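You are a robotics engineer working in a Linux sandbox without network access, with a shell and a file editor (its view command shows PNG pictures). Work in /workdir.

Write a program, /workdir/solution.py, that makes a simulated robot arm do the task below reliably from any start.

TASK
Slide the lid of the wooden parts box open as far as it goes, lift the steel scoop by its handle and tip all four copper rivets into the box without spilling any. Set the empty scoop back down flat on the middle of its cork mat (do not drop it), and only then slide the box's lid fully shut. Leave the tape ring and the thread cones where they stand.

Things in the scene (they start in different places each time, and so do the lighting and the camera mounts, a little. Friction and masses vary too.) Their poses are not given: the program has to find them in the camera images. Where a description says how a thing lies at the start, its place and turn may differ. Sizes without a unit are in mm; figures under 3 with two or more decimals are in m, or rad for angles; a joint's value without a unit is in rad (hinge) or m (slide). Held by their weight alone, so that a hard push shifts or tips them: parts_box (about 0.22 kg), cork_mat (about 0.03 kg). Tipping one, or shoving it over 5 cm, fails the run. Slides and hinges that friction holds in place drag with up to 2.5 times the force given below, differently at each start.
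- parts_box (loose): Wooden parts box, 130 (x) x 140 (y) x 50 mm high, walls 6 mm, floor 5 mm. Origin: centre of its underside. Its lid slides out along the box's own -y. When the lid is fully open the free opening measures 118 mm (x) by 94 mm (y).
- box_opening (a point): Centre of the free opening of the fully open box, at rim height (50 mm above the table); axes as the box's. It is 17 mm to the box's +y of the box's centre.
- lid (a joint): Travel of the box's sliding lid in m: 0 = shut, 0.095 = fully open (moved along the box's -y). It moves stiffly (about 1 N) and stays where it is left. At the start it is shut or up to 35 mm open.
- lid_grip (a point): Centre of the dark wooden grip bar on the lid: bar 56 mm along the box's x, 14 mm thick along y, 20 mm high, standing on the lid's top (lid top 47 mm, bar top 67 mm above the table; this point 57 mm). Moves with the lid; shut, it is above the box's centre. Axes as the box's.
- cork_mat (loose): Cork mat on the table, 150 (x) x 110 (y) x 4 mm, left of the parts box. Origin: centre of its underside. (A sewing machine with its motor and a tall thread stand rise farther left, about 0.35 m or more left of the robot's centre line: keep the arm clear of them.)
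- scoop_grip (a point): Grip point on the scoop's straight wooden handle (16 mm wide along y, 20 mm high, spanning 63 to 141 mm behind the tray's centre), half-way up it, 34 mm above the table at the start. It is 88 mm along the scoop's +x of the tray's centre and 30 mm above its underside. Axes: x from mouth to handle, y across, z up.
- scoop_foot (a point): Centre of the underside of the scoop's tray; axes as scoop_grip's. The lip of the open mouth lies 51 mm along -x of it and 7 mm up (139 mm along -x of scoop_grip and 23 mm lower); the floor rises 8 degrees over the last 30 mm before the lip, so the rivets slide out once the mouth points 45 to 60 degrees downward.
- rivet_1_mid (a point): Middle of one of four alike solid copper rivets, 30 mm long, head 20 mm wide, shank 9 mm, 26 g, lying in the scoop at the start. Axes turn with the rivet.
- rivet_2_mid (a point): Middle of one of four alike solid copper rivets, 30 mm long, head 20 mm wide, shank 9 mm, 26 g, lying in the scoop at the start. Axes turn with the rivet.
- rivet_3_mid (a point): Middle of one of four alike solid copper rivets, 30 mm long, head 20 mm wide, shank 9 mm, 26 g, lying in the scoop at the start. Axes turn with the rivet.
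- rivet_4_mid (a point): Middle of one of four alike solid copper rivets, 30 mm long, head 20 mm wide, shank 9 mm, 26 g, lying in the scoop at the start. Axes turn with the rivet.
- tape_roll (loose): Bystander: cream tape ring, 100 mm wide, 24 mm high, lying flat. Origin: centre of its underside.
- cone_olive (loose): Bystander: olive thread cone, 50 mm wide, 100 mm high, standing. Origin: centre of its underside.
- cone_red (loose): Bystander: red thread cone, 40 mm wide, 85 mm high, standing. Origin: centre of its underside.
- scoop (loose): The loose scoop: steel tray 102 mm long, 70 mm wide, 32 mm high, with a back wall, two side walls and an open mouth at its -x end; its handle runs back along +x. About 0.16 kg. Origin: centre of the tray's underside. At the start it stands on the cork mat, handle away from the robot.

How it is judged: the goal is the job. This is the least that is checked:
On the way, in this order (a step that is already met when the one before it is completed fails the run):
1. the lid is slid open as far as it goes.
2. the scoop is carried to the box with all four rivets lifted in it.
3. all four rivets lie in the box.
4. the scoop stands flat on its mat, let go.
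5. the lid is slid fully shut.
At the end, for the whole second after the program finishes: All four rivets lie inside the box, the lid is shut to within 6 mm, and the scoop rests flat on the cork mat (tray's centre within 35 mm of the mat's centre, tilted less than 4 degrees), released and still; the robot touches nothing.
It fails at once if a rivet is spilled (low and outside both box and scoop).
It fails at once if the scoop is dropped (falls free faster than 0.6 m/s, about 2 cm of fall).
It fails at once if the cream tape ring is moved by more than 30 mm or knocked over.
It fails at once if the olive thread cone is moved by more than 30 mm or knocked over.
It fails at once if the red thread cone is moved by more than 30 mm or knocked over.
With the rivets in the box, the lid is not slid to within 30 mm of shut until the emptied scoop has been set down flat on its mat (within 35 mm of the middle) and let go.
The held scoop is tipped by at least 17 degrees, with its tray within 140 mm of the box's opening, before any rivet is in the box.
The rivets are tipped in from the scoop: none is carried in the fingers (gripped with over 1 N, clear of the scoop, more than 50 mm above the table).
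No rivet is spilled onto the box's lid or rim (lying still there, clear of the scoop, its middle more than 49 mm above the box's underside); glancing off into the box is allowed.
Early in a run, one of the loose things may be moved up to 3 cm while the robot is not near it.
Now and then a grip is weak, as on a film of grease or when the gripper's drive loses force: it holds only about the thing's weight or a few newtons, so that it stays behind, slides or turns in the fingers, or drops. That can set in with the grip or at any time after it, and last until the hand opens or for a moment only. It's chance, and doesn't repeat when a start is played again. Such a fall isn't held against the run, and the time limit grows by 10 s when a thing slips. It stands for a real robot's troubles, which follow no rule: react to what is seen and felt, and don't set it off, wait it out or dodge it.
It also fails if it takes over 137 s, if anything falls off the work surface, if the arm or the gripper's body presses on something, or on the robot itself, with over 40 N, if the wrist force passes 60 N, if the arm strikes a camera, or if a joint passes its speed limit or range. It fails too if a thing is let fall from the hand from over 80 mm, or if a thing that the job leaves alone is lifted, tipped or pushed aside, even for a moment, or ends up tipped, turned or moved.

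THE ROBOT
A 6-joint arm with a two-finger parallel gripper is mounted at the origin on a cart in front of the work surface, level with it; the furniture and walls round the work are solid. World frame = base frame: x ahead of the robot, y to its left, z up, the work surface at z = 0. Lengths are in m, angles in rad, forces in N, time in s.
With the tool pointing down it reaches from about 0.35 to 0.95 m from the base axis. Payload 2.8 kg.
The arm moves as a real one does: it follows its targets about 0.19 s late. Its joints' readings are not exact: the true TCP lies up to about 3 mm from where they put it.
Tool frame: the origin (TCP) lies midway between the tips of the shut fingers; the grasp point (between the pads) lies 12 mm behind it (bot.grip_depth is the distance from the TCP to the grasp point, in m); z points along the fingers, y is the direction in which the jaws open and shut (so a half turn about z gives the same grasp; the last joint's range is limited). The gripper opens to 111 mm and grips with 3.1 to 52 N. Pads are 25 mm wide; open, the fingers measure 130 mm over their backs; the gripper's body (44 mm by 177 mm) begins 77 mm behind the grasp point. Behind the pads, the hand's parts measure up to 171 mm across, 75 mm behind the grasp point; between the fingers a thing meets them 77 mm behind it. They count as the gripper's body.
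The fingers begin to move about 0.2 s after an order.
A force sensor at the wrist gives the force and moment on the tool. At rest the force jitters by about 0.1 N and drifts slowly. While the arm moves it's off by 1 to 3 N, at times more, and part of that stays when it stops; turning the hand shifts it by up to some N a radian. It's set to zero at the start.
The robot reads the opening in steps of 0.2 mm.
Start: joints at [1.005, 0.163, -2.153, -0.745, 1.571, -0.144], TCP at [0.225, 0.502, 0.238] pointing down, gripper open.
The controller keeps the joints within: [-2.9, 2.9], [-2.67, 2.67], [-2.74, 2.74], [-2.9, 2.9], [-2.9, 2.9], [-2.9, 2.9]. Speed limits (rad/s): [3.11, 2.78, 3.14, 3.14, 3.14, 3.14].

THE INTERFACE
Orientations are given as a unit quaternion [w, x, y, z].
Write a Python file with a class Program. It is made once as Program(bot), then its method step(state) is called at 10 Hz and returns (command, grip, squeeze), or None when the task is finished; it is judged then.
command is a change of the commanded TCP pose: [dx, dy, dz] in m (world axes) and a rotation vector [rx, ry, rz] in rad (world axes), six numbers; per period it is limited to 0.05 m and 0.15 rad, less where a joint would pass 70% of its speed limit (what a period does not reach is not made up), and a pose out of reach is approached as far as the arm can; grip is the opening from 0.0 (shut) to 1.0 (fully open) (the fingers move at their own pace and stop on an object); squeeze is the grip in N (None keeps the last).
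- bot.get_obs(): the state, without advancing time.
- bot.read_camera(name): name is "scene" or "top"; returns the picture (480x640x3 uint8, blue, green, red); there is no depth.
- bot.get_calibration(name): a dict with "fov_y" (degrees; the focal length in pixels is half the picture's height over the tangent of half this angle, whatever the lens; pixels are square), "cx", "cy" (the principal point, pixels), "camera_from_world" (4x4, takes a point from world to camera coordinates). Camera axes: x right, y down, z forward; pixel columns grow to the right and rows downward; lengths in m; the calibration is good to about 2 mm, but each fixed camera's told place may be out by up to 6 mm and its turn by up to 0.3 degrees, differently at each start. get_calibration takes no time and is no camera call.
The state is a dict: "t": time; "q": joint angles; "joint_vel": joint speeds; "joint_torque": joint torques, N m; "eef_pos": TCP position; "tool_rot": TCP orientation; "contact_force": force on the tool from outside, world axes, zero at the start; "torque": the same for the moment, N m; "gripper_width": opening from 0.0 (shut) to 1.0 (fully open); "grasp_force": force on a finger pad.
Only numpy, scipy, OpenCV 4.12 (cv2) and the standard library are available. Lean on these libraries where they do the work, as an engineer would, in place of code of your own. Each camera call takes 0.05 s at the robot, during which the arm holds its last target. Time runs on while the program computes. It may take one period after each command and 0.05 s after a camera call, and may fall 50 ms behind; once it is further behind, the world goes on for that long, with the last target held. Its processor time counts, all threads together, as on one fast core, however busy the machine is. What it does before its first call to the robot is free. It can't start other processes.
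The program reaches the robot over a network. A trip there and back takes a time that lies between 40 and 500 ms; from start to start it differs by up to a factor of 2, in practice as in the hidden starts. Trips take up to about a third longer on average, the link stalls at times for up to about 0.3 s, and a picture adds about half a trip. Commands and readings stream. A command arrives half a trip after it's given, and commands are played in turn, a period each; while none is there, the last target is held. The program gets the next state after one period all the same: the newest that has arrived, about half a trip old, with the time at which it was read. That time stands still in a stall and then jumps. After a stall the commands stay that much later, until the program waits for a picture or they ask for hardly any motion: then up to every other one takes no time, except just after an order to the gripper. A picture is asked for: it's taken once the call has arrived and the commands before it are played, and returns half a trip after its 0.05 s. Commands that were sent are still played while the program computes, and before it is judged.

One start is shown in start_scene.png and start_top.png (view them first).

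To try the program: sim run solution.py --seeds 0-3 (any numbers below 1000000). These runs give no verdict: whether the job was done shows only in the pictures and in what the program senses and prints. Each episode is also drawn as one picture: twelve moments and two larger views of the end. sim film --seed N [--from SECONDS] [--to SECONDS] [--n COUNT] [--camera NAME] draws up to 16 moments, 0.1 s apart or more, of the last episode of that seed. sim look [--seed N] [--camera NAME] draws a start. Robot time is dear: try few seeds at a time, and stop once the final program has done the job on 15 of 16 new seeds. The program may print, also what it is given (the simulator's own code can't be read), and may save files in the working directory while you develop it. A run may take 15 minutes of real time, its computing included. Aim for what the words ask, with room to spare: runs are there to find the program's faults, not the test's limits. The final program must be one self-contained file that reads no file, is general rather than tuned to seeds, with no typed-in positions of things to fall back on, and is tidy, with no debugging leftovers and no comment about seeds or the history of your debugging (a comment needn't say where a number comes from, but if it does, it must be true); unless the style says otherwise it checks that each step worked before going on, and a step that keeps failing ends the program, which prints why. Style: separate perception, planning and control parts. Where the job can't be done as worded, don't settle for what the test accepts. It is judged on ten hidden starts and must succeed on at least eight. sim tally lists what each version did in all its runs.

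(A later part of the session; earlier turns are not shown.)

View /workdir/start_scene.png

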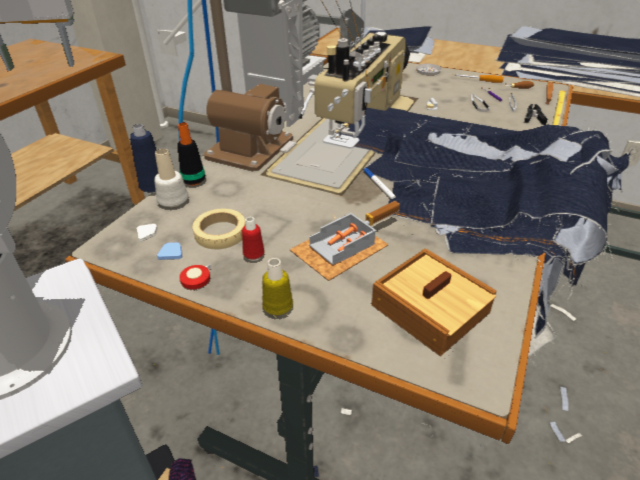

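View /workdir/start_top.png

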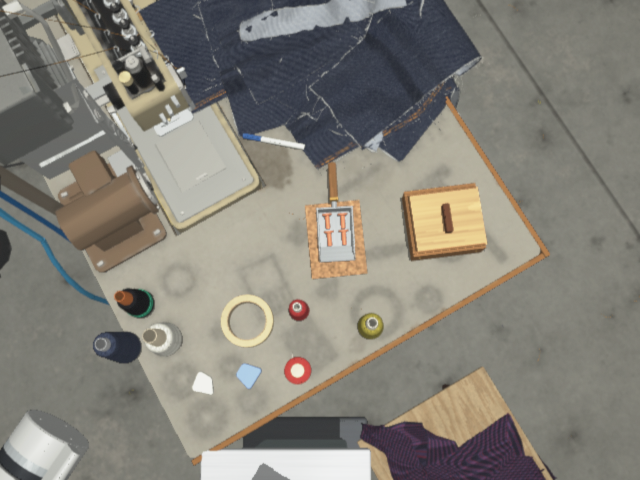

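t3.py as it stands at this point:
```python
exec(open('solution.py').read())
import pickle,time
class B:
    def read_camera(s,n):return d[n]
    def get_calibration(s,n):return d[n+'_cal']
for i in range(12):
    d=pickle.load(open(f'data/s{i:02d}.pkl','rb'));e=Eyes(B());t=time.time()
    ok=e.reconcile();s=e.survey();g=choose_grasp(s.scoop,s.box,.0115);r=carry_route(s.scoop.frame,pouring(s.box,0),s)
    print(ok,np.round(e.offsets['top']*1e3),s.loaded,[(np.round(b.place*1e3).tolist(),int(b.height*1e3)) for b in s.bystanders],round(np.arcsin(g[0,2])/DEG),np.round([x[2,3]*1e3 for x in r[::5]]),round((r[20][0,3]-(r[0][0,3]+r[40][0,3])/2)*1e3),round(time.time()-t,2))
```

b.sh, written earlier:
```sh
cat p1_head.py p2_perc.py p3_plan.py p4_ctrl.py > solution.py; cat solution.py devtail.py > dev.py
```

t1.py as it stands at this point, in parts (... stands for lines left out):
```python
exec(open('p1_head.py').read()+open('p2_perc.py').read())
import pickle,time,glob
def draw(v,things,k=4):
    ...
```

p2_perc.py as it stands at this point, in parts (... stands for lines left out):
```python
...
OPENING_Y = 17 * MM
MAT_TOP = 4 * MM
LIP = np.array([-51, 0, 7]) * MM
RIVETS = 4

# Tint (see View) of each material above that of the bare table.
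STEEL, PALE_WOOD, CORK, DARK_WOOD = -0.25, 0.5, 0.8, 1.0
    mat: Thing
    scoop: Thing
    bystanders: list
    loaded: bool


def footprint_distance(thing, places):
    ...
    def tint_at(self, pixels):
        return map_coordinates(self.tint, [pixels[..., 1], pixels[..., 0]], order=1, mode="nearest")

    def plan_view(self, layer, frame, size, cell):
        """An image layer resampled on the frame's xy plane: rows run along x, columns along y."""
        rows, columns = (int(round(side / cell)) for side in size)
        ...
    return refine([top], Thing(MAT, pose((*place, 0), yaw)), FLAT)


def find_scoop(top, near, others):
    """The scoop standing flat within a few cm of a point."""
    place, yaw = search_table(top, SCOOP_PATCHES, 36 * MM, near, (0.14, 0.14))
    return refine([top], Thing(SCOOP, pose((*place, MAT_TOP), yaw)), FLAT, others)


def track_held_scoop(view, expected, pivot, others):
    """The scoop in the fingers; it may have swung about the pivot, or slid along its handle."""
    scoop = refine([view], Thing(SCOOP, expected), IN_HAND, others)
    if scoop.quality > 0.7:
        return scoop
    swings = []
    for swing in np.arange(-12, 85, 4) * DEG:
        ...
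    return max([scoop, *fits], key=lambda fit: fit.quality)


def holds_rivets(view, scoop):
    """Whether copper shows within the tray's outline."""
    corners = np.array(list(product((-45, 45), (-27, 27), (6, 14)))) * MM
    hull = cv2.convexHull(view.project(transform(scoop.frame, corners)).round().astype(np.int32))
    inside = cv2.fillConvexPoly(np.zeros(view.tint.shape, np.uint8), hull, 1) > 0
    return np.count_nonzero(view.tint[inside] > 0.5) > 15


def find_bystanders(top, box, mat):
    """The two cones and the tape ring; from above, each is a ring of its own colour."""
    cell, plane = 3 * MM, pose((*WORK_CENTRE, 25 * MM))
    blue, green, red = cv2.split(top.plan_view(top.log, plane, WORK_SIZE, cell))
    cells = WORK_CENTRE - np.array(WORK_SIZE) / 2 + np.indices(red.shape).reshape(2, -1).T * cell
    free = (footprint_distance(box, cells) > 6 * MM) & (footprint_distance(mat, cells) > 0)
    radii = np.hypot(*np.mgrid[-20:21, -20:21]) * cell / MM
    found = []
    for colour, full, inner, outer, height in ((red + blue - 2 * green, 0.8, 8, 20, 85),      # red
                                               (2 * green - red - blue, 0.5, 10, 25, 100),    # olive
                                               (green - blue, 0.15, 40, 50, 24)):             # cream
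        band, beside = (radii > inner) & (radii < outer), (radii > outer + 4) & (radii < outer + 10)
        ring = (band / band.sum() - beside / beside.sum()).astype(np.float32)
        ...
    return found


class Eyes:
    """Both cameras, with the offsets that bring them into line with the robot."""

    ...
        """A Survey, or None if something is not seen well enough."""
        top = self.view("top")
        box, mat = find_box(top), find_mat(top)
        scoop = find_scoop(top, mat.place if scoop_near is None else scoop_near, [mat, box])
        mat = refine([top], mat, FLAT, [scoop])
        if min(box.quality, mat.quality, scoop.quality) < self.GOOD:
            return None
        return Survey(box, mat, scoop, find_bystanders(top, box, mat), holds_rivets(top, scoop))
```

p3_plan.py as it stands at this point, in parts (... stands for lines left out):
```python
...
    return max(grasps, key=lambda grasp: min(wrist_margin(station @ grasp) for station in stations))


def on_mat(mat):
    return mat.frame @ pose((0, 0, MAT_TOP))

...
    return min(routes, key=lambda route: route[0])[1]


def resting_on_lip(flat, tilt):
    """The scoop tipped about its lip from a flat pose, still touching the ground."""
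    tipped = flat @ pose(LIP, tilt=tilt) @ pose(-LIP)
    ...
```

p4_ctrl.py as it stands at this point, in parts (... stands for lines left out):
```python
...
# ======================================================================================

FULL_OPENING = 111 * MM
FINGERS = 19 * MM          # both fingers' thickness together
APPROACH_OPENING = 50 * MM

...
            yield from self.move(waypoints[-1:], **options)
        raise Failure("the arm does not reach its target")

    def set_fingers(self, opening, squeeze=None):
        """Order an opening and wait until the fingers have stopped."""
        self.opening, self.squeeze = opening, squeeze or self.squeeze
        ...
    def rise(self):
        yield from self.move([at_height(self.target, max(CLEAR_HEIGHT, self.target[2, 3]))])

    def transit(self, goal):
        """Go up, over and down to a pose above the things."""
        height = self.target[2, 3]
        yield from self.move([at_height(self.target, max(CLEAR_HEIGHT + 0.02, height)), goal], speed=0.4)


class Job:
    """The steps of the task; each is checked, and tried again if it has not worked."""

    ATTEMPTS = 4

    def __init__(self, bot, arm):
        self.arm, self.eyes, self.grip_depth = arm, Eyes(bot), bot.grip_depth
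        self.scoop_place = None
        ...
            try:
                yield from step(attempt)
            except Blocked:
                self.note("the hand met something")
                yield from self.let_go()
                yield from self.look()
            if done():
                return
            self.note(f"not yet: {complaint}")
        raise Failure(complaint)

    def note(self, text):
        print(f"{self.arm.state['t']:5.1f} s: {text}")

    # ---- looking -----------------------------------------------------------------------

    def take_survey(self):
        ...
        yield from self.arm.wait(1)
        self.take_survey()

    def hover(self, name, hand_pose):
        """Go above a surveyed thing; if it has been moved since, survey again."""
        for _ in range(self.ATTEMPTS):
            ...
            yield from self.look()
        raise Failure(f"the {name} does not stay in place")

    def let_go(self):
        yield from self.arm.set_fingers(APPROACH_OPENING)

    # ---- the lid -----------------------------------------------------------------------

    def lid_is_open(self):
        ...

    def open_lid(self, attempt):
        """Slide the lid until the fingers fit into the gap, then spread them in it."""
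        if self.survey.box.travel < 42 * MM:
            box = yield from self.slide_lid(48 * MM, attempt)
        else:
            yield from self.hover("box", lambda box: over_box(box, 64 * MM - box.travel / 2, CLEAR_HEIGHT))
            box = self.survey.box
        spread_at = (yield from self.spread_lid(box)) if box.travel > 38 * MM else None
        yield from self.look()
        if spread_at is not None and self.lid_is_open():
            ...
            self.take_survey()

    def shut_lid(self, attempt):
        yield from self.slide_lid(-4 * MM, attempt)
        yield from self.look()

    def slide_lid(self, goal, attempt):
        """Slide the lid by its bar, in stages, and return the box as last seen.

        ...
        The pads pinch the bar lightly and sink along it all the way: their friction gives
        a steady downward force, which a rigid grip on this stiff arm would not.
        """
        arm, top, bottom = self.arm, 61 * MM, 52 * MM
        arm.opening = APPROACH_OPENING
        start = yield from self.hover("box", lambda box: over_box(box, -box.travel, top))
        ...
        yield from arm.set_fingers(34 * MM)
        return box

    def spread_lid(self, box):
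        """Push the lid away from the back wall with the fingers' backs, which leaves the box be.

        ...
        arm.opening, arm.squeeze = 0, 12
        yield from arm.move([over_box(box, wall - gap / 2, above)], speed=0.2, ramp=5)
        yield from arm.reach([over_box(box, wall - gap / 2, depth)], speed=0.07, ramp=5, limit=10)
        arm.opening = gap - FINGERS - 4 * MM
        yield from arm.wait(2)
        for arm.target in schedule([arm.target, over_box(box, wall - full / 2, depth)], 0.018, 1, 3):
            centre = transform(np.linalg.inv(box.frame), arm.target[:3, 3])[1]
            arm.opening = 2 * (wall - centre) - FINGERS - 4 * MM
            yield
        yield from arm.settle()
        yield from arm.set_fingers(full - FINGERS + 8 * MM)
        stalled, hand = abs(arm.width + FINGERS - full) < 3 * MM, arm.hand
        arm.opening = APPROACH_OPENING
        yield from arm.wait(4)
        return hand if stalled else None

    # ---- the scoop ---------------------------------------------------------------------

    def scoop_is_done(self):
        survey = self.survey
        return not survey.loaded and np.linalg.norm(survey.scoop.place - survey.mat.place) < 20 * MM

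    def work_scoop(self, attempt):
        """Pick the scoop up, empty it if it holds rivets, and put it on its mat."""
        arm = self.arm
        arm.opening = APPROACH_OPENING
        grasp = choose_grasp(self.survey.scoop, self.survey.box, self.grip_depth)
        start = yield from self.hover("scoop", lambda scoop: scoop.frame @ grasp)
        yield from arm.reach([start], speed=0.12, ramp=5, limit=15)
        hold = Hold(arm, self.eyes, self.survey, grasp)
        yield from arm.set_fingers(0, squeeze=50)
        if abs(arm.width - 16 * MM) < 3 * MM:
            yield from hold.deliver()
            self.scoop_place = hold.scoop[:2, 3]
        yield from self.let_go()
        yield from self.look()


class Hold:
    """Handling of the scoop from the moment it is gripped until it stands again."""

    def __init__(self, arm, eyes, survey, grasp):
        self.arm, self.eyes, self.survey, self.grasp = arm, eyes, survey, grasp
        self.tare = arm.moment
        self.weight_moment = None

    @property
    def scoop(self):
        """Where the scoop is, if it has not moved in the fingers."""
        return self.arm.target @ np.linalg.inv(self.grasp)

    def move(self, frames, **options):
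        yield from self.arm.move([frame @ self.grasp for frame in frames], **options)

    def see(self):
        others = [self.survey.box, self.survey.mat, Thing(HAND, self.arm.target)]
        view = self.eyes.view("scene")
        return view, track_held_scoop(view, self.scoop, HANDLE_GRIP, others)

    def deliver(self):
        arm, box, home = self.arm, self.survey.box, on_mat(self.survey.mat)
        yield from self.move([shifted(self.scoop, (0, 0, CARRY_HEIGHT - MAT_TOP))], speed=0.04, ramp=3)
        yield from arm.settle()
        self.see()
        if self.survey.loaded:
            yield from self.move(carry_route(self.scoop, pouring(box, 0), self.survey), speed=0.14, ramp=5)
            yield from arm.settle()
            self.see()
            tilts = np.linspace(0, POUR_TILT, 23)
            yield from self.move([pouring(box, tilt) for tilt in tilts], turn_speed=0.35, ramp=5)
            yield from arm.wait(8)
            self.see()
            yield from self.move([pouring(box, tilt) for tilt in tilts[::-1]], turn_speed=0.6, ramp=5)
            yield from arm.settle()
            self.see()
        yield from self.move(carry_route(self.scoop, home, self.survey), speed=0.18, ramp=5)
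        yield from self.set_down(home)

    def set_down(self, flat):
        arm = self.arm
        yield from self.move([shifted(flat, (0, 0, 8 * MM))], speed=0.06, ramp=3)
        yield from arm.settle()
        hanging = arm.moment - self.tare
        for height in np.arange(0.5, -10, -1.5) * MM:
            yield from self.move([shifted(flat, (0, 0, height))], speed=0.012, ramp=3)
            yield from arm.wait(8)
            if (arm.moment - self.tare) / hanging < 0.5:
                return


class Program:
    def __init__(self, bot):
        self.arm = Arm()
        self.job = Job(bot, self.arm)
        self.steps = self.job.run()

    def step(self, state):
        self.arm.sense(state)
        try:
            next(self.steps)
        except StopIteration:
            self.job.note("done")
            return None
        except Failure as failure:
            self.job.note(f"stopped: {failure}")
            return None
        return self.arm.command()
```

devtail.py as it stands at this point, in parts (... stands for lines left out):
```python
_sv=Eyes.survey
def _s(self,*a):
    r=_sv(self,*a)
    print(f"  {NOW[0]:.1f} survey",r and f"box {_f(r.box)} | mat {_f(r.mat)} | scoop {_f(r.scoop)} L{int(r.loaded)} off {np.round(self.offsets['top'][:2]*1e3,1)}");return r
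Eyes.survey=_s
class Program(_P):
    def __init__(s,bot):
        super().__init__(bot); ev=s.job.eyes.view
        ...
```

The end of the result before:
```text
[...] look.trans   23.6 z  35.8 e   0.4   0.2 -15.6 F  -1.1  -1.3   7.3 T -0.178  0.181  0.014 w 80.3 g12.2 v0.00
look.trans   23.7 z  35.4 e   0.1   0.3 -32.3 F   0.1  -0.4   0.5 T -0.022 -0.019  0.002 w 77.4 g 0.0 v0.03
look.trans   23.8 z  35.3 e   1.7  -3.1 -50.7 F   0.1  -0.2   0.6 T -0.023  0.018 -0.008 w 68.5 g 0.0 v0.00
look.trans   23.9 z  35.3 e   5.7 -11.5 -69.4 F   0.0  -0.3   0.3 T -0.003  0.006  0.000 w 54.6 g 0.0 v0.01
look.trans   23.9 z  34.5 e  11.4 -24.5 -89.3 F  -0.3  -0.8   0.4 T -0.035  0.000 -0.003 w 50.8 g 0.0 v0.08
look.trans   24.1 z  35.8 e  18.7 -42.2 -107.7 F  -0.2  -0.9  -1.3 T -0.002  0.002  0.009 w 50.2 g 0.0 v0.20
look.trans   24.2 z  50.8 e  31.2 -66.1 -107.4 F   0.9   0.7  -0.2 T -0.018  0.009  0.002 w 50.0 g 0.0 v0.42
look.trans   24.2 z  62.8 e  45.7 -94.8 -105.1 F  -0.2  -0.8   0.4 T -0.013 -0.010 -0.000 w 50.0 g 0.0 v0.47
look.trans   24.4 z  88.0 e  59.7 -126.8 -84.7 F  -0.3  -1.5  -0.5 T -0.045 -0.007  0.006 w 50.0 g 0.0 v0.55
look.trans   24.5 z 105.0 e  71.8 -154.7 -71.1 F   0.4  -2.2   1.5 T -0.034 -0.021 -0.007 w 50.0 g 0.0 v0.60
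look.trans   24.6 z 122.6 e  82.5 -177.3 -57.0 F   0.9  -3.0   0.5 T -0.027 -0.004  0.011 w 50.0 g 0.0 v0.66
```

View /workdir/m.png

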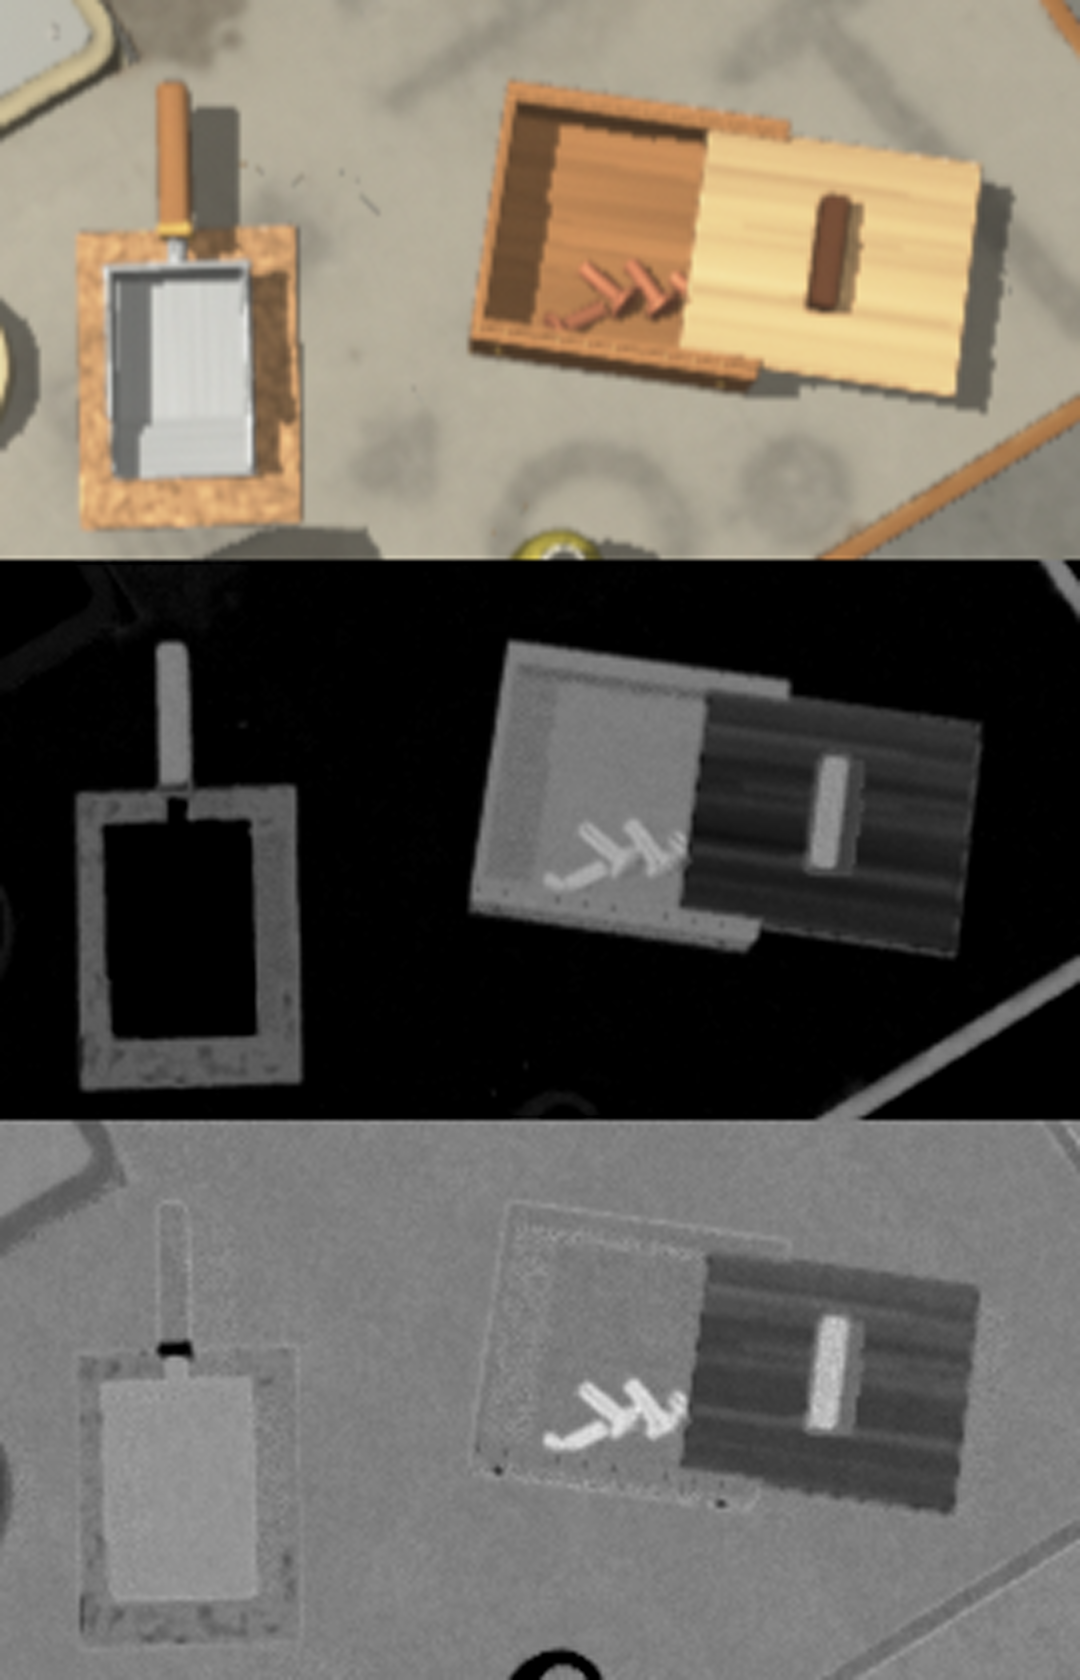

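```bash
cd /workdir; python3 - <<'E'
s=open('p2_perc.py').read()
s=s.replace("    loaded: bool\n","    loaded: bool    # rivets lie in the scoop\n    filled: bool    # rivets lie in the box\n    spilled: bool   # rivets lie anywhere else\n")
s=s.replace("RIVETS = 4\n","SCOOP_MASS, RIVETS_MASS = 0.16, 4 * 0.026\n")
i=s.index("def holds_rivets(");j=s.index("def find_bystanders(")
s=s[:i]+'''def holds_rivets(view, scoop):
    """Whether anything but steel shows on the tray's floor."""
    return np.count_nonzero(view.tint[view.covered(scoop.frame, (-45, 45), (-27, 27), (6, 14))] > 0.5) > 15


def find_copper(top, box, scoop, bystanders):
    """Whether copper shows in the box's opening, and whether any shows outside box and scoop."""
    blue, green, red = cv2.split(top.log)
    copper = ((red + blue - 2 * green > 0.1) & (top.tint > 0.4)).astype(np.uint8)
    copper = cv2.morphologyEx(copper, cv2.MORPH_OPEN, np.ones((3, 3), np.uint8)) > 0
    opening = top.covered(box.frame, (-59, 59), (64 - box.travel / MM, 64), (49, 50))
    allowed = (opening | top.covered(scoop.frame, (-55, 146), (-38, 38), (0, 40))
               | top.covered(box.frame @ pose((0, -box.travel, 0)), (-34, 34), (-13, 13), (47, 67))
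               | top.covered(pose((*bystanders[0].place, 0)), (-32, 32), (-32, 32), (0, 85)))
    nearby = top.covered(pose((*(box.place + scoop.place) / 2, 0)), (-130, 130), (-260, 230), (0, 1))
    return np.count_nonzero(copper & opening) > 15, np.count_nonzero(copper & nearby & ~allowed) > 25


'''+s[j:]
s=s.replace('"""The two cones and the tape ring;','"""The red cone, the olive cone and the tape ring;')
s=s.replace('''    def plan_view(''','''    def covered(self, frame, x, y, z):
        """Mask of the pixels covered by a cuboid with these extents, in mm, in the frame."""
        corners = self.project(transform(frame, np.array(list(product(x, y, z))) * MM))
        hull = cv2.convexHull(corners.round().astype(np.int32))
        return cv2.fillConvexPoly(np.zeros(self.tint.shape, np.uint8), hull, 1) > 0

    def plan_view(''')
s=s.replace('''        return Survey(box, mat, scoop, find_bystanders(top, box, mat), holds_rivets(top, scoop))''','''        bystanders = find_bystanders(top, box, mat)
        return Survey(box, mat, scoop, bystanders, holds_rivets(top, scoop), *find_copper(top, box, scoop, bystanders))''')
s=s.replace('''def find_scoop(top, near, others):
    """The scoop standing flat within a few cm of a point."""
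    place, yaw = search_table(top, SCOOP_PATCHES, 36 * MM, near, (0.14, 0.14))
    return refine([top], Thing(SCOOP, pose((*place, MAT_TOP), yaw)), FLAT, others)
''','''def find_scoop(top, near, mat, box):
    """The scoop standing on the mat or the table, within a few cm of a point."""
    place, yaw = search_table(top, SCOOP_PATCHES, 36 * MM, near, (0.14, 0.14))
    height = np.interp(footprint_distance(mat, place[None])[0], [0, 35 * MM], [MAT_TOP, 0])
    return refine([top], Thing(SCOOP, pose((*place, height), yaw)), FLAT, [mat, box])
''')
s=s.replace("else scoop_near, [mat, box])","else scoop_near, mat, box)")
s=s.replace("    if scoop.quality > 0.7:\n        return scoop","    if scoop.quality > 0.65:\n        return scoop")
open('p2_perc.py','w').write(s)

s=open('p3_plan.py').read()
s=s.replace('''def resting_on_lip(''','''def way_to_ground(route, scoop):
    """The part of a carry route that leads from the scoop's pose to the nearest low stretch."""
    here = int(np.argmin([gap_between(frame, scoop)[0] for frame in route]))
    heights = np.array([frame[2, 3] for frame in route])
    low = np.flatnonzero(heights < heights.min() + MM)
    there = low[np.argmin(np.abs(low - here))]
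    return route[here:there + 1] if there >= here else route[there:here + 1][::-1]


def resting_on_lip(''')
s=s.replace('''def on_mat(mat):''','''def weight_moment(grasp, loaded):
    """The moment at the wrist sensor, about the jaws' axis, of the scoop held level."""
    sensor_x = (grasp @ pose((0, 0, -0.2)))[0, 3]
    return 9.81 * (SCOOP_MASS + loaded * RIVETS_MASS) * (sensor_x - 22 * MM)


def on_mat(mat):''')
open('p3_plan.py','w').write(s)

s=open('p4_ctrl.py').read()
s=s.replace("FINGERS = 19 * MM          # both fingers' thickness together","FINGERS = 14 * MM          # both finger tips' thickness together")
i=s.index("    def set_fingers(");j=s.index("    def transit(")
s=s[:i]+'''    def release(self, opening=APPROACH_OPENING):
        """Set the fingers to a free opening and wait for them."""
        self.opening = opening
        for _ in range(25):
            yield
            if abs(self.width - opening) < 6 * MM:
                return

    def clamp(self, opening, squeeze, width):
        """Drive the fingers towards an opening; True if they come to bear at the expected width."""
        self.opening, self.squeeze = opening, squeeze
        for _ in range(20):
            yield
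            if self.state["grasp_force"] > 0.7 * squeeze and abs(self.width - width) < 3 * MM:
                yield
                return True
        return False

'''+s[j:]
s=s.replace('''        """Go up, over and down to a pose above the things."""
        height = self.target[2, 3]
        yield from self.move([at_height(self.target, max(CLEAR_HEIGHT + 0.02, height)), goal], speed=0.4)
''','''        """Rise, then cross to a pose above the things."""
        risen = at_height(self.target, max(CLEAR_HEIGHT + 0.02, self.target[2, 3]))
        yield from self.move([risen, goal], speed=0.4)
''')
s=s.replace('''class Job:''','''def note(arm, text):
    print(f"{arm.state['t']:5.1f} s: {text}")


class Job:''')
s=s.replace('''    def note(self, text):
        print(f"{self.arm.state['t']:5.1f} s: {text}")

''','').replace("self.job.note(","note(self.arm, ").replace("self.note(","note(self.arm, ")
s=s.replace('''    def let_go(self):
        yield from self.arm.set_fingers(APPROACH_OPENING)

''','').replace("self.let_go()","self.arm.release()")
i=s.index("    def hover(");j=s.index("    # ---- the lid")
s=s[:i]+'''    def hover(self, hand_pose, *names):
        """Go above a pose planned from the survey, and survey again if the named things have moved."""
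        for _ in range(self.ATTEMPTS):
            before, goal = self.survey, hand_pose(self.survey)
            yield from self.arm.transit(at_height(goal, CLEAR_HEIGHT))
            yield from self.arm.wait(2)
            view, others = self.eyes.view("scene"), [before.mat, Thing(HAND, self.arm.target)]
            things = [getattr(before, name) for name in names]
            if all(unmoved(refine([view], thing, FLAT, others), thing) for thing in things):
                return goal
            note(self.arm, "something seems to have been moved")
            yield from self.look()
            if all(unmoved(getattr(self.survey, name), thing) for name, thing in zip(names, things)):
                goal = hand_pose(self.survey)
                yield from self.arm.transit(at_height(goal, CLEAR_HEIGHT))
                return goal
        raise Failure("the things do not stay in place")

'''+s[j:]
s=s.replace('''yield from self.hover("box", lambda box: over_box(box, 64 * MM - box.travel / 2, CLEAR_HEIGHT))''','''yield from self.hover(lambda seen: over_box(seen.box, 64 * MM - seen.box.travel / 2, 0), "box")''')
s=s.replace('''        if self.survey.box.travel < 42 * MM:
            box = yield from self.slide_lid(48 * MM, attempt)''','''        if self.survey.box.travel < self.FINGER_GAP:
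            box = yield from self.slide_lid(self.FINGER_GAP + 10 * MM, lambda travel: travel > self.FINGER_GAP, attempt)''')
s=s.replace("if box.travel > 38 * MM else None","if box.travel >= self.FINGER_GAP else None")
s=s.replace("    ATTEMPTS = 4\n","    ATTEMPTS = 4\n    FINGER_GAP = 36 * MM   # lid travel from which the shut fingers fit into the gap with room to spare\n")
s=s.replace("self.slide_lid(-4 * MM, attempt)","self.slide_lid(-4 * MM, lambda travel: travel < 3 * MM, attempt)")
s=s.replace("def slide_lid(self, goal, attempt):","def slide_lid(self, goal, far_enough, attempt):")
i=s.index("        arm, top, bottom =");j=s.index("    def spread_lid(")
s=s[:i]+'''        arm, stage, sink, bottom = self.arm, 28 * MM, 2.2 * MM, 51 * MM
        arm.opening = APPROACH_OPENING
        stages = int(np.ceil(abs(goal - self.survey.box.travel) / stage)) + 1
        start = yield from self.hover(lambda seen: over_box(seen.box, -seen.box.travel, bottom + stages * sink), "box")
        yield from arm.reach([start], speed=0.12, ramp=5, limit=15)
        box = self.survey.box
        if (yield from arm.clamp(0, 5, width=14 * MM)):
            box = track_box(self.eyes.view("scene"), box, [Thing(HAND, arm.hand)])
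            box = self.eyes.anchor(box, -box.travel, arm.hand)
            for _ in range(stages + 1):
                # Pressing hard on the bar while it overhangs the box's edge would tip the box.
                arm.squeeze = 5 if box.travel > 75 * MM else 7 + 2 * attempt
                step = np.clip(goal - box.travel, -stage, stage)
                height = max(arm.target[2, 3] - sink, bottom - MM)
                end = at_height(shifted(arm.target, -step * box.frame[:3, 1]), height)
                yield from arm.move([shifted(arm.target, (0, 0, -0.8 * MM))], speed=0.004, ramp=1, limit=30)
                yield from arm.move([end], speed=0.03, ramp=3, limit=30)
                yield from arm.wait(4)
                before = replace(box, travel=np.clip(box.travel + step, 0, LID_TRAVEL))
                box = track_box(self.eyes.view("scene"), before, [Thing(HAND, arm.target)])
                if box.quality < 0.5 or gap_between(box.frame, before.frame)[0] > 10 * MM:
                    note(arm, "the box moves with its lid")
                    break
                if far_enough(box.travel) and abs(step) < stage:
                    break
        yield from arm.release(36 * MM)
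        return box

'''+s[j:]
i=s.index("        yield from arm.settle()\n        yield from arm.set_fingers(full");j=s.index("    # ---- the scoop")
s=s[:i]+'''        yield from arm.settle()
        stalled = yield from arm.clamp(full - FINGERS + 8 * MM, 12, width=full - FINGERS)
        hand = arm.hand
        arm.opening = APPROACH_OPENING
        yield from arm.wait(4)
        return hand if stalled else None

'''+s[j:]
s=s.replace("gap - FINGERS - 4 * MM","gap - FINGERS - 6 * MM").replace("- FINGERS - 4 * MM","- FINGERS - 6 * MM")
i=s.index("    def scoop_is_done(");j=s.index("class Program")
s=s[:i]+'''    def scoop_is_done(self):
        survey = self.survey
        if survey.spilled:
            raise Failure("a rivet lies outside both box and scoop")
        if not survey.loaded and not survey.filled:
            raise Failure("the scoop is empty, but no rivets show in the box")
        return not survey.loaded and np.linalg.norm(survey.scoop.place - survey.mat.place) < 20 * MM

    def work_scoop(self, attempt):
        """Pick the scoop up, empty it if it holds rivets, and put it on its mat."""
        arm = self.arm
        arm.opening = APPROACH_OPENING
        grasp = choose_grasp(self.survey.scoop, self.survey.box, self.grip_depth)
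        start = yield from self.hover(lambda seen: seen.scoop.frame @ grasp, "scoop", "box")
        yield from arm.reach([start], speed=0.12, ramp=5, limit=15)
        hold = Hold(arm, self.eyes, self.survey, grasp)
        try:
            if (yield from arm.clamp(0, 50, width=16 * MM)):
                yield from hold.deliver()
        finally:
            self.scoop_place = hold.scoop[:2, 3]
        yield from arm.release()
        yield from self.look()


class Hold:
    """Handling of the scoop from the moment it is gripped until it stands again."""

    def __init__(self, arm, eyes, survey, grasp):
        self.arm, self.eyes, self.survey, self.grasp = arm, eyes, survey, grasp
        self.loaded = survey.loaded
        self.route = [survey.scoop.frame]
        self.tare = arm.moment
        self.full_moment = weight_moment(grasp, self.loaded)
        self.light_readings = set()

    @property
    def scoop(self):
        """Where the scoop is, if it has not moved in the fingers."""
        return self.arm.target @ np.linalg.inv(self.grasp)

    @property
    def borne(self):
        """The share of the level scoop's weight moment that the hand bears."""
        return (self.arm.moment - self.tare) / self.full_moment

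    def move(self, frames, **options):
        yield from self.arm.move([frame @ self.grasp for frame in frames], **options)

    def deliver(self):
        home = on_mat(self.survey.mat)
        try:
            yield from self.lift()
            if self.loaded:
                yield from self.carry(pouring(self.survey.box, 0))
                self.check_seat((yield from self.pour()))
                yield from self.level()
            yield from self.carry(home)
            yield from self.set_down(home)
        except Slipped:
            note(self.arm, "the scoop has slipped")
            yield from self.recover()

    # ---- checks ------------------------------------------------------------------------

    def see(self):
        """The scoop as the scene camera sees it, and whether it holds rivets."""
        view = self.eyes.view("scene")
        others = [self.survey.box, self.survey.mat, Thing(HAND, self.arm.target)]
        seen = track_held_scoop(view, self.scoop, HANDLE_GRIP, others)
        return seen, holds_rivets(view, seen)

    def check_seat(self, seen):
        change = np.linalg.inv(self.scoop) @ seen.frame
        slide = np.linalg.norm(transform(change, HANDLE_GRIP) - HANDLE_GRIP)
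        if seen.quality > 0.5 and (abs(tilt_of(change)) > 6 * DEG or slide > 14 * MM):
            raise Slipped

    def check_weight(self):
        """A scoop that swings down in the fingers takes most of its moment off the wrist."""
        if self.borne > 0.72:
            self.light_readings.clear()
        else:
            self.light_readings.add(self.arm.state["t"])
        if len(self.light_readings) > 1:
            raise Slipped

    def weigh(self):
        """At rest with the scoop level: check the hold, and note its moment for the next carry."""
        self.full_moment = weight_moment(self.grasp, self.loaded)
        readings = []
        for _ in range(3):
            yield
            readings.append(self.borne)
        if np.mean(readings) < 0.62:
            raise Slipped
        self.full_moment *= np.mean(readings)
        self.check_seat(self.see()[0])

    # ---- the regular course ------------------------------------------------------------

    def lift(self):
        yield from self.move([at_height(self.scoop, CARRY_HEIGHT)], speed=0.04, ramp=3)
        yield from self.arm.settle()
        yield from self.weigh()

    def carry(self, goal):
        self.route = carry_route(self.scoop, goal, self.survey)
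        yield from self.move(self.route, speed=0.14, ramp=5, watch=self.check_weight)
        yield from self.arm.settle(watch=self.check_weight)

    def pour(self):
        """Tip the scoop, shaking it if rivets stay behind; returns it as last seen."""
        tipping = [pouring(self.survey.box, tilt) for tilt in np.linspace(0, POUR_TILT, 23)]
        yield from self.move(tipping, turn_speed=0.35, ramp=5)
        for shakes_left in (2, 1, 0):
            yield from self.arm.wait(6)
            seen, self.loaded = self.see()
            if not self.loaded or not shakes_left:
                return seen
            yield from self.move([tipping[-1] @ pose((10 * MM, 0, 0)), tipping[-1]] * 3, speed=0.06, ramp=1)

    def level(self):
        yield from self.move([pouring(self.survey.box, tilt) for tilt in np.linspace(POUR_TILT, 0, 23)],
                             turn_speed=0.6, ramp=5)
        yield from self.arm.settle()
        self.loaded = False
        yield from self.weigh()

    def set_down(self, flat):
        """Lower the scoop in small steps until the ground takes its weight."""
        yield from self.move([shifted(flat, (0, 0, 6 * MM))], speed=0.04, ramp=3)
        for height in np.arange(1, -10, -1.5) * MM:
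            yield from self.move([shifted(flat, (0, 0, height))], speed=0.012, ramp=3)
            yield from self.arm.wait(9)
            if self.borne < 0.4:
                return

    # ---- after a slip ------------------------------------------------------------------

    def recover(self):
        """Get the scoop standing again, so that it can be gripped afresh."""
        box = self.survey.box
        # A loaded scoop counts as over the box where it slipped, an empty one where it stops.
        scoop = self.arm.hand @ np.linalg.inv(self.grasp) if self.loaded else self.scoop
        reach = 5 * MM if self.loaded else 40 * MM
        if footprint_distance(Thing(BOX[:-2], box.frame), transform(scoop, [(-30 * MM, 0, 0)])[:, :2])[0] > reach:
            yield from self.move(way_to_ground(self.route, self.scoop), speed=0.08, ramp=3)
            on_cork = footprint_distance(self.survey.mat, self.scoop[None, :2, 3])[0] < 25 * MM
            self.arm.squeeze = self.HINGE_SQUEEZE
            yield from self.move([at_height(self.scoop, MAT_TOP * on_cork)], speed=0.03, ramp=3)
            yield from self.arm.settle()
            return
        if self.loaded and tilt_of(self.scoop) < 5 * DEG:
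            yield from self.move([pouring(box, 0)], speed=0.06, ramp=3)
            yield from self.pour()
        yield from self.return_hanging()

    def return_hanging(self):
        """Lift the empty scoop out of the box however it hangs, and lay it on the mat lip first."""
        arm, home = self.arm, on_mat(self.survey.mat)
        high = RIM_HEIGHT + 0.16 - HANDLE_GRIP[2]
        pivot = transform(self.scoop, HANDLE_GRIP)
        raised = shifted(self.scoop, (0, 0, high + HANDLE_GRIP[2] - pivot[2]))
        level = at_height(pose(pivot, yaw_of(raised)) @ pose(-HANDLE_GRIP), high)
        route = [shifted(frame, (0, 0, high - CARRY_HEIGHT)) if frame[2, 3] > 0.08 else at_height(frame, high)
                 for frame in carry_route(level, home, self.survey)]
        yield from self.move([raised, level, *route], speed=0.15, turn_speed=0.6, ramp=5)
        yield from arm.settle()
        seen, _ = self.see()
        held_at = transform(np.linalg.inv(seen.frame), transform(self.scoop, HANDLE_GRIP))
        arc = [shifted(home, transform(resting_on_lip(home, tilt), held_at) - transform(home, HANDLE_GRIP))
               for tilt in np.linspace(max(tilt_of(seen.frame), 0), 0, 12)]
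        yield from self.move([shifted(arc[0], (0, 0, 0.03)), shifted(arc[0], (0, 0, 3 * MM))], speed=0.08, ramp=5)
        arm.squeeze = self.HINGE_SQUEEZE
        yield from self.move(arc, speed=0.06, ramp=3)
        yield from arm.settle()


'''+s[j:]
s=s.replace('''until it stands again."""

''','''until it stands again."""

    HINGE_SQUEEZE = 6   # bears the scoop's weight but lets it turn in the fingers

''')
open('p4_ctrl.py','w').write(s)
s=open('p2_perc.py').read()
s=s.replace('''class Eyes:''','''def unmoved(seen, thing):
    distance, angle = gap_between(seen.frame, thing.frame)
    return seen.quality > 0.6 and distance < 7 * MM and angle < 3 * DEG


class Eyes:''')
open('p2_perc.py','w').write(s)
s=open('devtail.py').read()
s=s.replace("L{int(r.loaded)}","L{int(r.loaded)}F{int(r.filled)}S{int(r.spilled)}")
s=s.replace("class Program(_P):",'''_w=Hold.weigh
def _weigh(s):
    yield from _w(s); print('  weigh',round(s.full_moment/weight_moment(s.grasp,s.loaded),2))
Hold.weigh=_weigh
class Program(_P):''')
open('devtail.py','w').write(s)
E
sh b.sh; python3 t3.py | cut -c1-40; sim run dev.py --seeds 0-1,3-4 || sim run dev.py --seeds 3-6
```

```text
True [-1.  1.  0.] True [([379.0, -38.0]
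True [ 3. -4.  0.] True [([358.0, -68.0]
True [-4.  1.  0.] True [([370.0, -29.0]
True [2. 1. 0.] True [([379.0, -56.0], 8
True [ 2. -1.  0.] True [([370.0, -41.0]
True [-1.  4.  0.] True [([391.0, -53.0]
True [-3.  0.  0.] True [([391.0, -20.0]
True [3. 1. 0.] True [([400.0, -14.0], 8
True [2. 4. 0.] True [([397.0, 10.0], 85
True [-4.  2.  0.] True [([385.0, -29.0]
True [ 1. -2.  0.] True [([388.0, -26.0]
True [2. 1. 0.] True [([508.0, -86.0], 8
seed 0: ran (78.49 s, 1.97 s of it while the program computed)
  peaks (forces smoothed over 0.04 s; joint_speed as a share of its limit): {'wrist_N': 16.27, 'joint_speed': 0.37}
  printed:
    tag 72.549
      0.0 track_box 566.0 -258.0 0.0 y3.9 t0.0 s15.9 q0.95 
      0.0 survey box 567.2 -258.8 0.0 y3.9 t0.0 s14.5 q0.95 | mat 551.7 -19.8 0.0 y-5.6 t0.0 s0.0 q1.00 | scoop 558.1 -27.1 4.0 y-10.4 t0.0 s0.0 q0.98 L1F0S0 off [-1.2  0.8]
      5.1 s: something seems to have been moved
      7.7 survey box 570.0 -275.8 0.0 y3.8 t0.0 s14.4 q0.93 | mat 551.7 -19.8 0.0 y-5.6 t0.0 s0.0 q1.00 | scoop 558.1 -27.1 4.0 y-10.4 t0.0 s0.0 q0.97 L1F0S0 off [-1.2  0.8]
      13.6 track_box 569.6 -274.2 0.0 y3.7 t0.0 s15.9 q0.95 
      16.1 track_box 569.0 -275.4 0.0 y3.4 t0.0 s42.2 q0.94 
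      17.7 track_box 569.0 -275.5 0.0 y3.4 t0.0 s45.6 q0.95 
      28.3 survey box 567.6 -273.9 0.0 y3.1 t0.0 s94.1 q0.91 | mat 551.7 -19.9 0.0 y-5.6 t0.0 s0.0 q1.00 | scoop 558.1 -27.2 4.0 y-10.4 t0.0 s0.0 q0.97 L1F0S0 off [-1.2  0.7]
      28.3 survey box 567.7 -275.1 0.0 y3.1 t0.0 s94.1 q0.91 | mat 551.8 -21.1 0.0 y-5.6 t0.0 s0.0 q1.00 | scoop 558.1 -28.4 4.0 y-10.4 t0.0 s0.0 q0.98 L1F0S0 off [-1.1 -0.6]
      36.8 track_held_scoop 557.1 -28.2 20.4 y-10.4 t1.4 s0.0 q0.93 rel [-1.   0.   2.4] 1.4 riv 1
      weigh 1.11
      44.4 track_held_scoop 618.9 -255.4 98.6 y3.1 t64.5 s0.0 q0.56 rel [ -0.1   0.  -10. ] -1.5 riv 0
      48.6 track_held_scoop 619.2 -255.4 63.8 y3.1 t1.8 s0.0 q0.74 rel [ 1.5  0.  -1.2] 1.8 riv 0
      weigh 1.16
      57.0 survey box 567.7 -275.1 0.0 y3.1 t0.0 s94.1 q0.91 | mat 551.8 -21.1 0.0 y-5.6 t0.0 s0.0 q1.00 | scoop 552.3 -18.6 4.0 y-5.8 t0.0 s0.0 q0.94 L0F1S0 off [-1.1 -0.6]
      63.1 track_box 567.7 -275.0 0.0 y3.0 t0.0 s95.7 q0.94 
      65.6 track_box 567.2 -272.4 0.0 y2.3 t0.0 s73.4 q0.90 
      68.1 track_box 567.2 -272.4 0.0 y2.3 t0.0 s45.7 q0.90 
      70.5 track_box 567.2 -272.2 0.0 y2.5 t0.0 s17.6 q0.93 
      72.8 track_box 567.3 -267.9 0.0 y2.7 t0.0 s0.1 q0.93 
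      76.3 survey box 567.5 -267.5 0.0 y2.6 t0.0 s-0.7 q0.95 | mat 551.7 -19.2 0.0 y-5.6 t0.0 s0.0 q1.00 | scoop 552.2 -16.6 4.0 y-5.8 t0.0 s0.0 q0.94 L0F0S0 off [-1.3  1.4]
     76.3 s: done
seed 1: ran (87.73 s, 2.23 s of it while the program computed)
  peaks (forces smoothed over 0.04 s; joint_speed as a share of its limit): {'wrist_N': 15.56, 'joint_speed': 0.39}
  printed:
    tag 78.839
      0.0 track_box 560.5 -249.7 0.0 y15.6 t0.0 s6.5 q0.98 
      0.0 survey box 557.9 -246.2 0.0 y15.4 t0.0 s4.4 q0.94 | mat 549.1 -39.4 0.0 y-0.9 t0.0 s0.0 q1.00 | scoop 548.9 -46.8 4.0 y-0.6 t0.0 s0.0 q0.95 L1F0S0 off [ 2.7 -3.5]
      6.2 s: something seems to have been moved
      9.0 survey box 580.8 -256.2 0.0 y15.4 t0.0 s4.3 q0.93 | mat 549.1 -39.4 0.0 y-0.9 t0.0 s0.0 q0.99 | scoop 548.9 -46.9 4.0 y-0.6 t0.0 s0.0 q0.95 L1F0S0 off [ 2.7 -3.5]
      16.1 track_box 579.3 -250.3 0.0 y15.9 t0.0 s6.5 q0.94 
      18.8 track_box 580.4 -255.6 0.0 y15.4 t0.0 s32.2 q0.95 
      21.1 track_box 580.4 -255.7 0.0 y15.2 t0.0 s45.9 q0.95 
      32.3 survey box 578.8 -254.2 0.0 y15.3 t0.0 s93.3 q0.91 | mat 550.1 -42.8 0.0 y-0.9 t0.0 s0.0 q0.99 | scoop 549.8 -50.2 4.0 y-0.6 t0.0 s0.0 q0.95 L1F0S0 off [ 3.6 -6.9]
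      32.3 survey box 579.2 -255.7 0.0 y15.3 t0.0 s93.3 q0.91 | mat 550.5 -44.3 0.0 y-0.9 t0.0 s0.0 q1.00 | scoop 550.3 -51.6 4.0 y-0.7 t0.0 s0.0 q0.94 L1F0S0 off [ 4.1 -8.4]
      41.9 track_held_scoop 552.5 -51.6 17.4 y-0.7 t2.0 s0.0 q0.95 rel [ 2.2  0.  -0.6] 2.0 riv 1
      weigh 1.09
      49.6 track_held_scoop 624.5 -225.7 100.0 y15.3 t65.1 s0.0 q0.58 rel [ 1.   0.  -8.8] -0.9 riv 0
      54.4 track_held_scoop 627.2 -224.9 62.5 y15.3 t2.7 s0.0 q0.65 rel [ 3.5  0.  -2.5] 2.7 riv 0
      weigh 1.1
      63.2 survey box 578.9 -255.8 0.0 y15.4 t0.0 s93.3 q0.91 | mat 550.5 -44.3 0.0 y-0.9 t0.0 s0.0 q0.99 | scoop 551.1 -42.4 4.0 y-1.5 t0.0 s0.0 q0.95 L0F1S0 off [ 4.1 -8.4]
      70.4 track_box 579.2 -256.2 0.0 y15.3 t0.0 s94.0 q0.94 
      73.2 track_box 577.7 -254.4 0.0 y14.7 t0.0 s71.2 q0.94 
      76.0 track_box 577.7 -254.3 0.0 y14.9 t0.0 s44.2 q0.95 
      78.7 track_box 577.7 -254.2 0.0 y14.9 t0.0 s16.3 q0.95 
      81.1 track_box 576.7 -249.3 0.0 y15.6 t0.0 s0.9 q0.95 
      85.2 survey box 576.4 -249.0 0.0 y15.2 t0.0 s-0.6 q0.93 | mat 550.0 -42.8 0.0 y-0.9 t0.0 s0.0 q0.99 | scoop 550.7 -40.9 4.0 y-1.4 t0.0 s0.0 q0.95 L0F0S0 off [ 3.6 -6.9]
     85.2 s: done
seed 3: ran (86.73 s, 2.35 s of it while the program computed)
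  peaks (forces smoothed over 0.04 s; joint_speed as a share of its limit): {'wrist_N': 15.78, 'joint_speed': 0.37}
  printed:
    tag 77.076
      0.0 track_box 600.4 -314.8 0.0 y3.3 t0.0 s1.8 q0.99 
      0.0 survey box 601.4 -318.7 0.0 y2.8 t0.0 s0.1 q0.98 | mat 618.8 -53.2 0.0 y-7.3 t0.0 s0.0 q1.00 | scoop 622.2 -59.4 4.0 y-7.0 t0.0 s0.0 q0.96 L1F0S0 off [-0.9  3.9]
      5.9 s: something seems to have been moved
      8.9 survey box 622.3 -326.9 0.0 y2.9 t0.0 s0.1 q0.98 | mat 618.8 -53.2 0.0 y-7.3 t0.0 s0.0 q1.00 | scoop 622.2 -59.4 4.0 y-7.0 t0.0 s0.0 q0.96 L1F0S0 off [-0.9  3.9]
      15.8 track_box 621.9 -326.1 0.0 y3.7 t0.0 s1.8 q0.98 
      18.5 track_box 621.9 -327.6 0.0 y3.3 t0.0 s26.6 q0.94 
      20.9 track_box 621.9 -327.6 0.0 y3.3 t0.0 s46.2 q0.94 
      31.7 survey box 621.2 -326.4 0.0 y3.2 t0.0 s94.0 q0.91 | mat 618.7 -51.9 0.0 y-7.3 t0.0 s0.0 q1.00 | scoop 622.1 -58.1 4.0 y-7.0 t0.0 s0.0 q0.96 L1F0S0 off [-1.   5.3]
      31.7 survey box 621.3 -327.4 0.0 y3.3 t0.0 s94.1 q0.91 | mat 618.8 -52.9 0.0 y-7.3 t0.0 s0.0 q1.00 | scoop 622.2 -59.1 4.0 y-7.0 t0.0 s0.0 q0.96 L1F0S0 off [-0.9  4.2]
      40.8 track_held_scoop 623.4 -59.3 15.3 y-7.0 t2.1 s0.0 q0.90 rel [ 1.2 -0.  -2.7] 2.1 riv 1
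      weigh 1.05
      48.8 track_held_scoop 671.7 -307.5 100.5 y3.3 t65.4 s0.0 q0.49 rel [ 1.3  0.  -8.6] -0.6 riv 0
      53.3 track_held_scoop 674.3 -307.4 62.8 y3.3 t3.7 s0.0 q0.63 rel [ 3.1  0.  -2.2] 3.7 riv 0
      weigh 1.02
      62.6 survey box 621.0 -327.4 0.0 y3.3 t0.0 s94.1 q0.92 | mat 618.8 -52.9 0.0 y-7.3 t0.0 s0.0 q1.00 | scoop 619.7 -50.3 4.0 y-7.1 t0.0 s0.0 q0.96 L0F1S0 off [-0.9  4.2]
      69.9 track_box 620.6 -328.2 0.0 y3.2 t0.0 s93.7 q0.96 
      72.6 track_box 618.6 -325.0 0.0 y2.8 t0.0 s74.5 q0.91 
      75.2 track_box 618.4 -324.9 0.0 y3.0 t0.0 s47.7 q0.90 
      77.8 track_box 618.6 -324.9 0.0 y3.4 t0.0 s19.5 q0.92 
      80.3 track_box 618.6 -320.1 0.0 y3.8 t0.0 s0.9 q0.97 
      84.3 survey box 618.8 -320.0 0.0 y3.2 t0.0 s-0.8 q0.99 | mat 618.7 -52.1 0.0 y-7.3 t0.0 s0.0 q1.00 | scoop 619.6 -49.4 4.0 y-7.1 t0.0 s0.0 q0.96 L0F0S0 off [-1.   5.1]
     84.3 s: done
seed 4: ran (117.63 s, 2.42 s of it while the program computed)
  peaks (forces smoothed over 0.04 s; joint_speed as a share of its limit): {'wrist_N': 14.52, 'joint_speed': 0.35}
  printed:
    tag 76.062
      0.0 track_box 522.4 -264.0 0.0 y-14.5 t0.0 s12.9 q1.00 
      0.0 survey box 520.7 -262.6 0.0 y-14.8 t0.0 s15.1 q0.99 | mat 491.5 -27.7 0.0 y-7.2 t0.0 s0.0 q1.00 | scoop 498.3 -27.8 4.0 y-7.4 t0.0 s0.0 q0.98 L1F0S0 off [ 1.8 -1.3]
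      5.3 s: something seems to have been moved
      8.0 survey box 538.4 -271.9 0.0 y-14.9 t0.0 s14.6 q1.00 | mat 491.5 -27.7 0.0 y-7.3 t0.0 s0.0 q1.00 | scoop 498.3 -27.8 4.0 y-7.4 t0.0 s0.0 q0.98 L1F0S0 off [ 1.8 -1.3]
      14.4 track_box 539.3 -269.9 0.0 y-14.6 t0.0 s12.8 q0.93 
      16.9 track_box 537.1 -274.9 0.0 y-14.9 t0.0 s38.3 q0.92 
      18.8 track_box 537.1 -274.9 0.0 y-14.9 t0.0 s46.3 q0.92 
      29.3 survey box 537.1 -273.9 0.0 y-15.3 t0.0 s96.6 q0.96 | mat 490.6 -31.1 0.0 y-7.3 t0.0 s0.0 q1.00 | scoop 497.4 -31.2 4.0 y-7.4 t0.0 s0.0 q0.98 L1F0S0 off [ 0.9 -4.6]
      29.3 survey box 536.9 -274.5 0.0 y-15.3 t0.0 s96.5 q0.96 | mat 490.5 -31.6 0.0 y-7.3 t0.0 s0.0 q1.00 | scoop 497.3 -31.7 4.0 y-7.4 t0.0 s0.0 q0.98 L1F0S0 off [ 0.7 -5.2]
      38.0 track_held_scoop 494.5 -31.3 19.5 y-7.4 t1.1 s0.0 q0.94 rel [-2.8  0.   1.5] 1.1 riv 1
      weigh 1.08
      46.1 track_held_scoop 584.5 -269.9 107.6 y-15.3 t66.7 s0.0 q0.71 rel [5.1 0.  0.5] 0.7 riv 0
      50.3 track_held_scoop 590.2 -271.5 64.6 y-15.3 t2.1 s0.0 q0.82 rel [-0.4 -0.  -0.4] 2.1 riv 0
      weigh 1.12
      59.3 survey box 536.5 -274.5 0.0 y-15.1 t0.0 s96.4 q0.96 | mat 490.5 -31.6 0.0 y-7.2 t0.0 s0.0 q1.00 | scoop 490.8 -33.7 4.0 y-7.4 t0.0 s0.0 q0.96 L0F1S0 off [ 0.7 -5.2]
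      65.8 track_box 536.4 -276.4 0.0 y-14.8 t0.0 s95.0 q0.92 
      68.4 track_box 536.9 -275.1 0.0 y-15.7 t0.0 s73.3 q0.90 
      70.9 track_box 536.8 -275.0 0.0 y-15.7 t0.0 s45.3 q0.89 
      73.4 track_box 537.1 -274.3 0.0 y-15.5 t0.0 s17.8 q0.91 
      75.8 track_box 538.5 -270.1 0.0 y-15.5 t0.0 s0.5 q0.95 
      79.6 survey box 538.2 -270.2 0.0 y-15.9 t0.0 s2.8 q1.00 | mat 490.7 -30.7 0.0 y-7.3 t0.0 s0.0 q1.00 | scoop 491.0 -32.8 4.0 y-7.4 t0.0 s0.0 q0.94 L0F0S0 off [ 1.  -4.3]
     79.6 s: not yet: the lid does not shut
      86.0 track_box 538.2 -271.0 0.0 y-15.6 t0.0 s0.8 q0.94 
      87.8 track_box 538.9 -272.4 0.0 y-15.8 t0.0 s0.8 q0.95 
      91.5 survey box 538.6 -273.0 0.0 y-16.2 t0.0 s2.8 q1.00 | mat 490.5 -31.4 0.0 y-7.3 t0.0 s0.0 q1.00 | scoop 490.8 -33.5 4.0 y-7.4 t0.0 s0.0 q0.96 L0F0S0 off [ 0.8 -5. ]
     91.5 s: not yet: the lid does not shut
      97.9 track_box 538.5 -274.1 0.0 y-16.0 t0.0 s1.2 q0.95 
      99.7 track_box 539.6 -274.7 0.0 y-16.2 t0.0 s1.2 q0.94 
      103.4 survey box 539.2 -275.2 0.0 y-16.6 t0.0 s3.2 q0.99 | mat 490.6 -31.3 0.0 y-7.2 t0.0 s0.0 q1.00 | scoop 490.8 -33.4 4.0 y-7.4 t0.0 s0.0 q0.96 L0F0S0 off [ 0.8 -4.9]
    103.4 s: not yet: the lid does not shut
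      109.9 track_box 539.1 -276.2 0.0 y-16.4 t0.0 s1.6 q0.94 
      111.7 track_box 540.3 -276.9 0.0 y-16.7 t0.0 s1.6 q0.95 
      115.4 survey box 540.0 -277.4 0.0 y-17.0 t0.0 s3.5 q1.00 | mat 490.6 -31.3 0.0 y-7.3 t0.0 s0.0 q1.00 | scoop 490.8 -33.4 4.0 y-7.4 t0.0 s0.0 q0.95 L0F0S0 off [ 0.8 -4.8]
    115.4 s: not yet: the lid does not shut
    115.4 s: stopped: the lid does not shut
seed 0 drawn, picture: /workdir/pics/film_18_0.png
seed 1 drawn, picture: /workdir/pics/film_18_1.png
seed 3 drawn, picture: /workdir/pics/film_18_3.png
seed 4 drawn, picture: /workdir/pics/film_18_4.png
4 run
```

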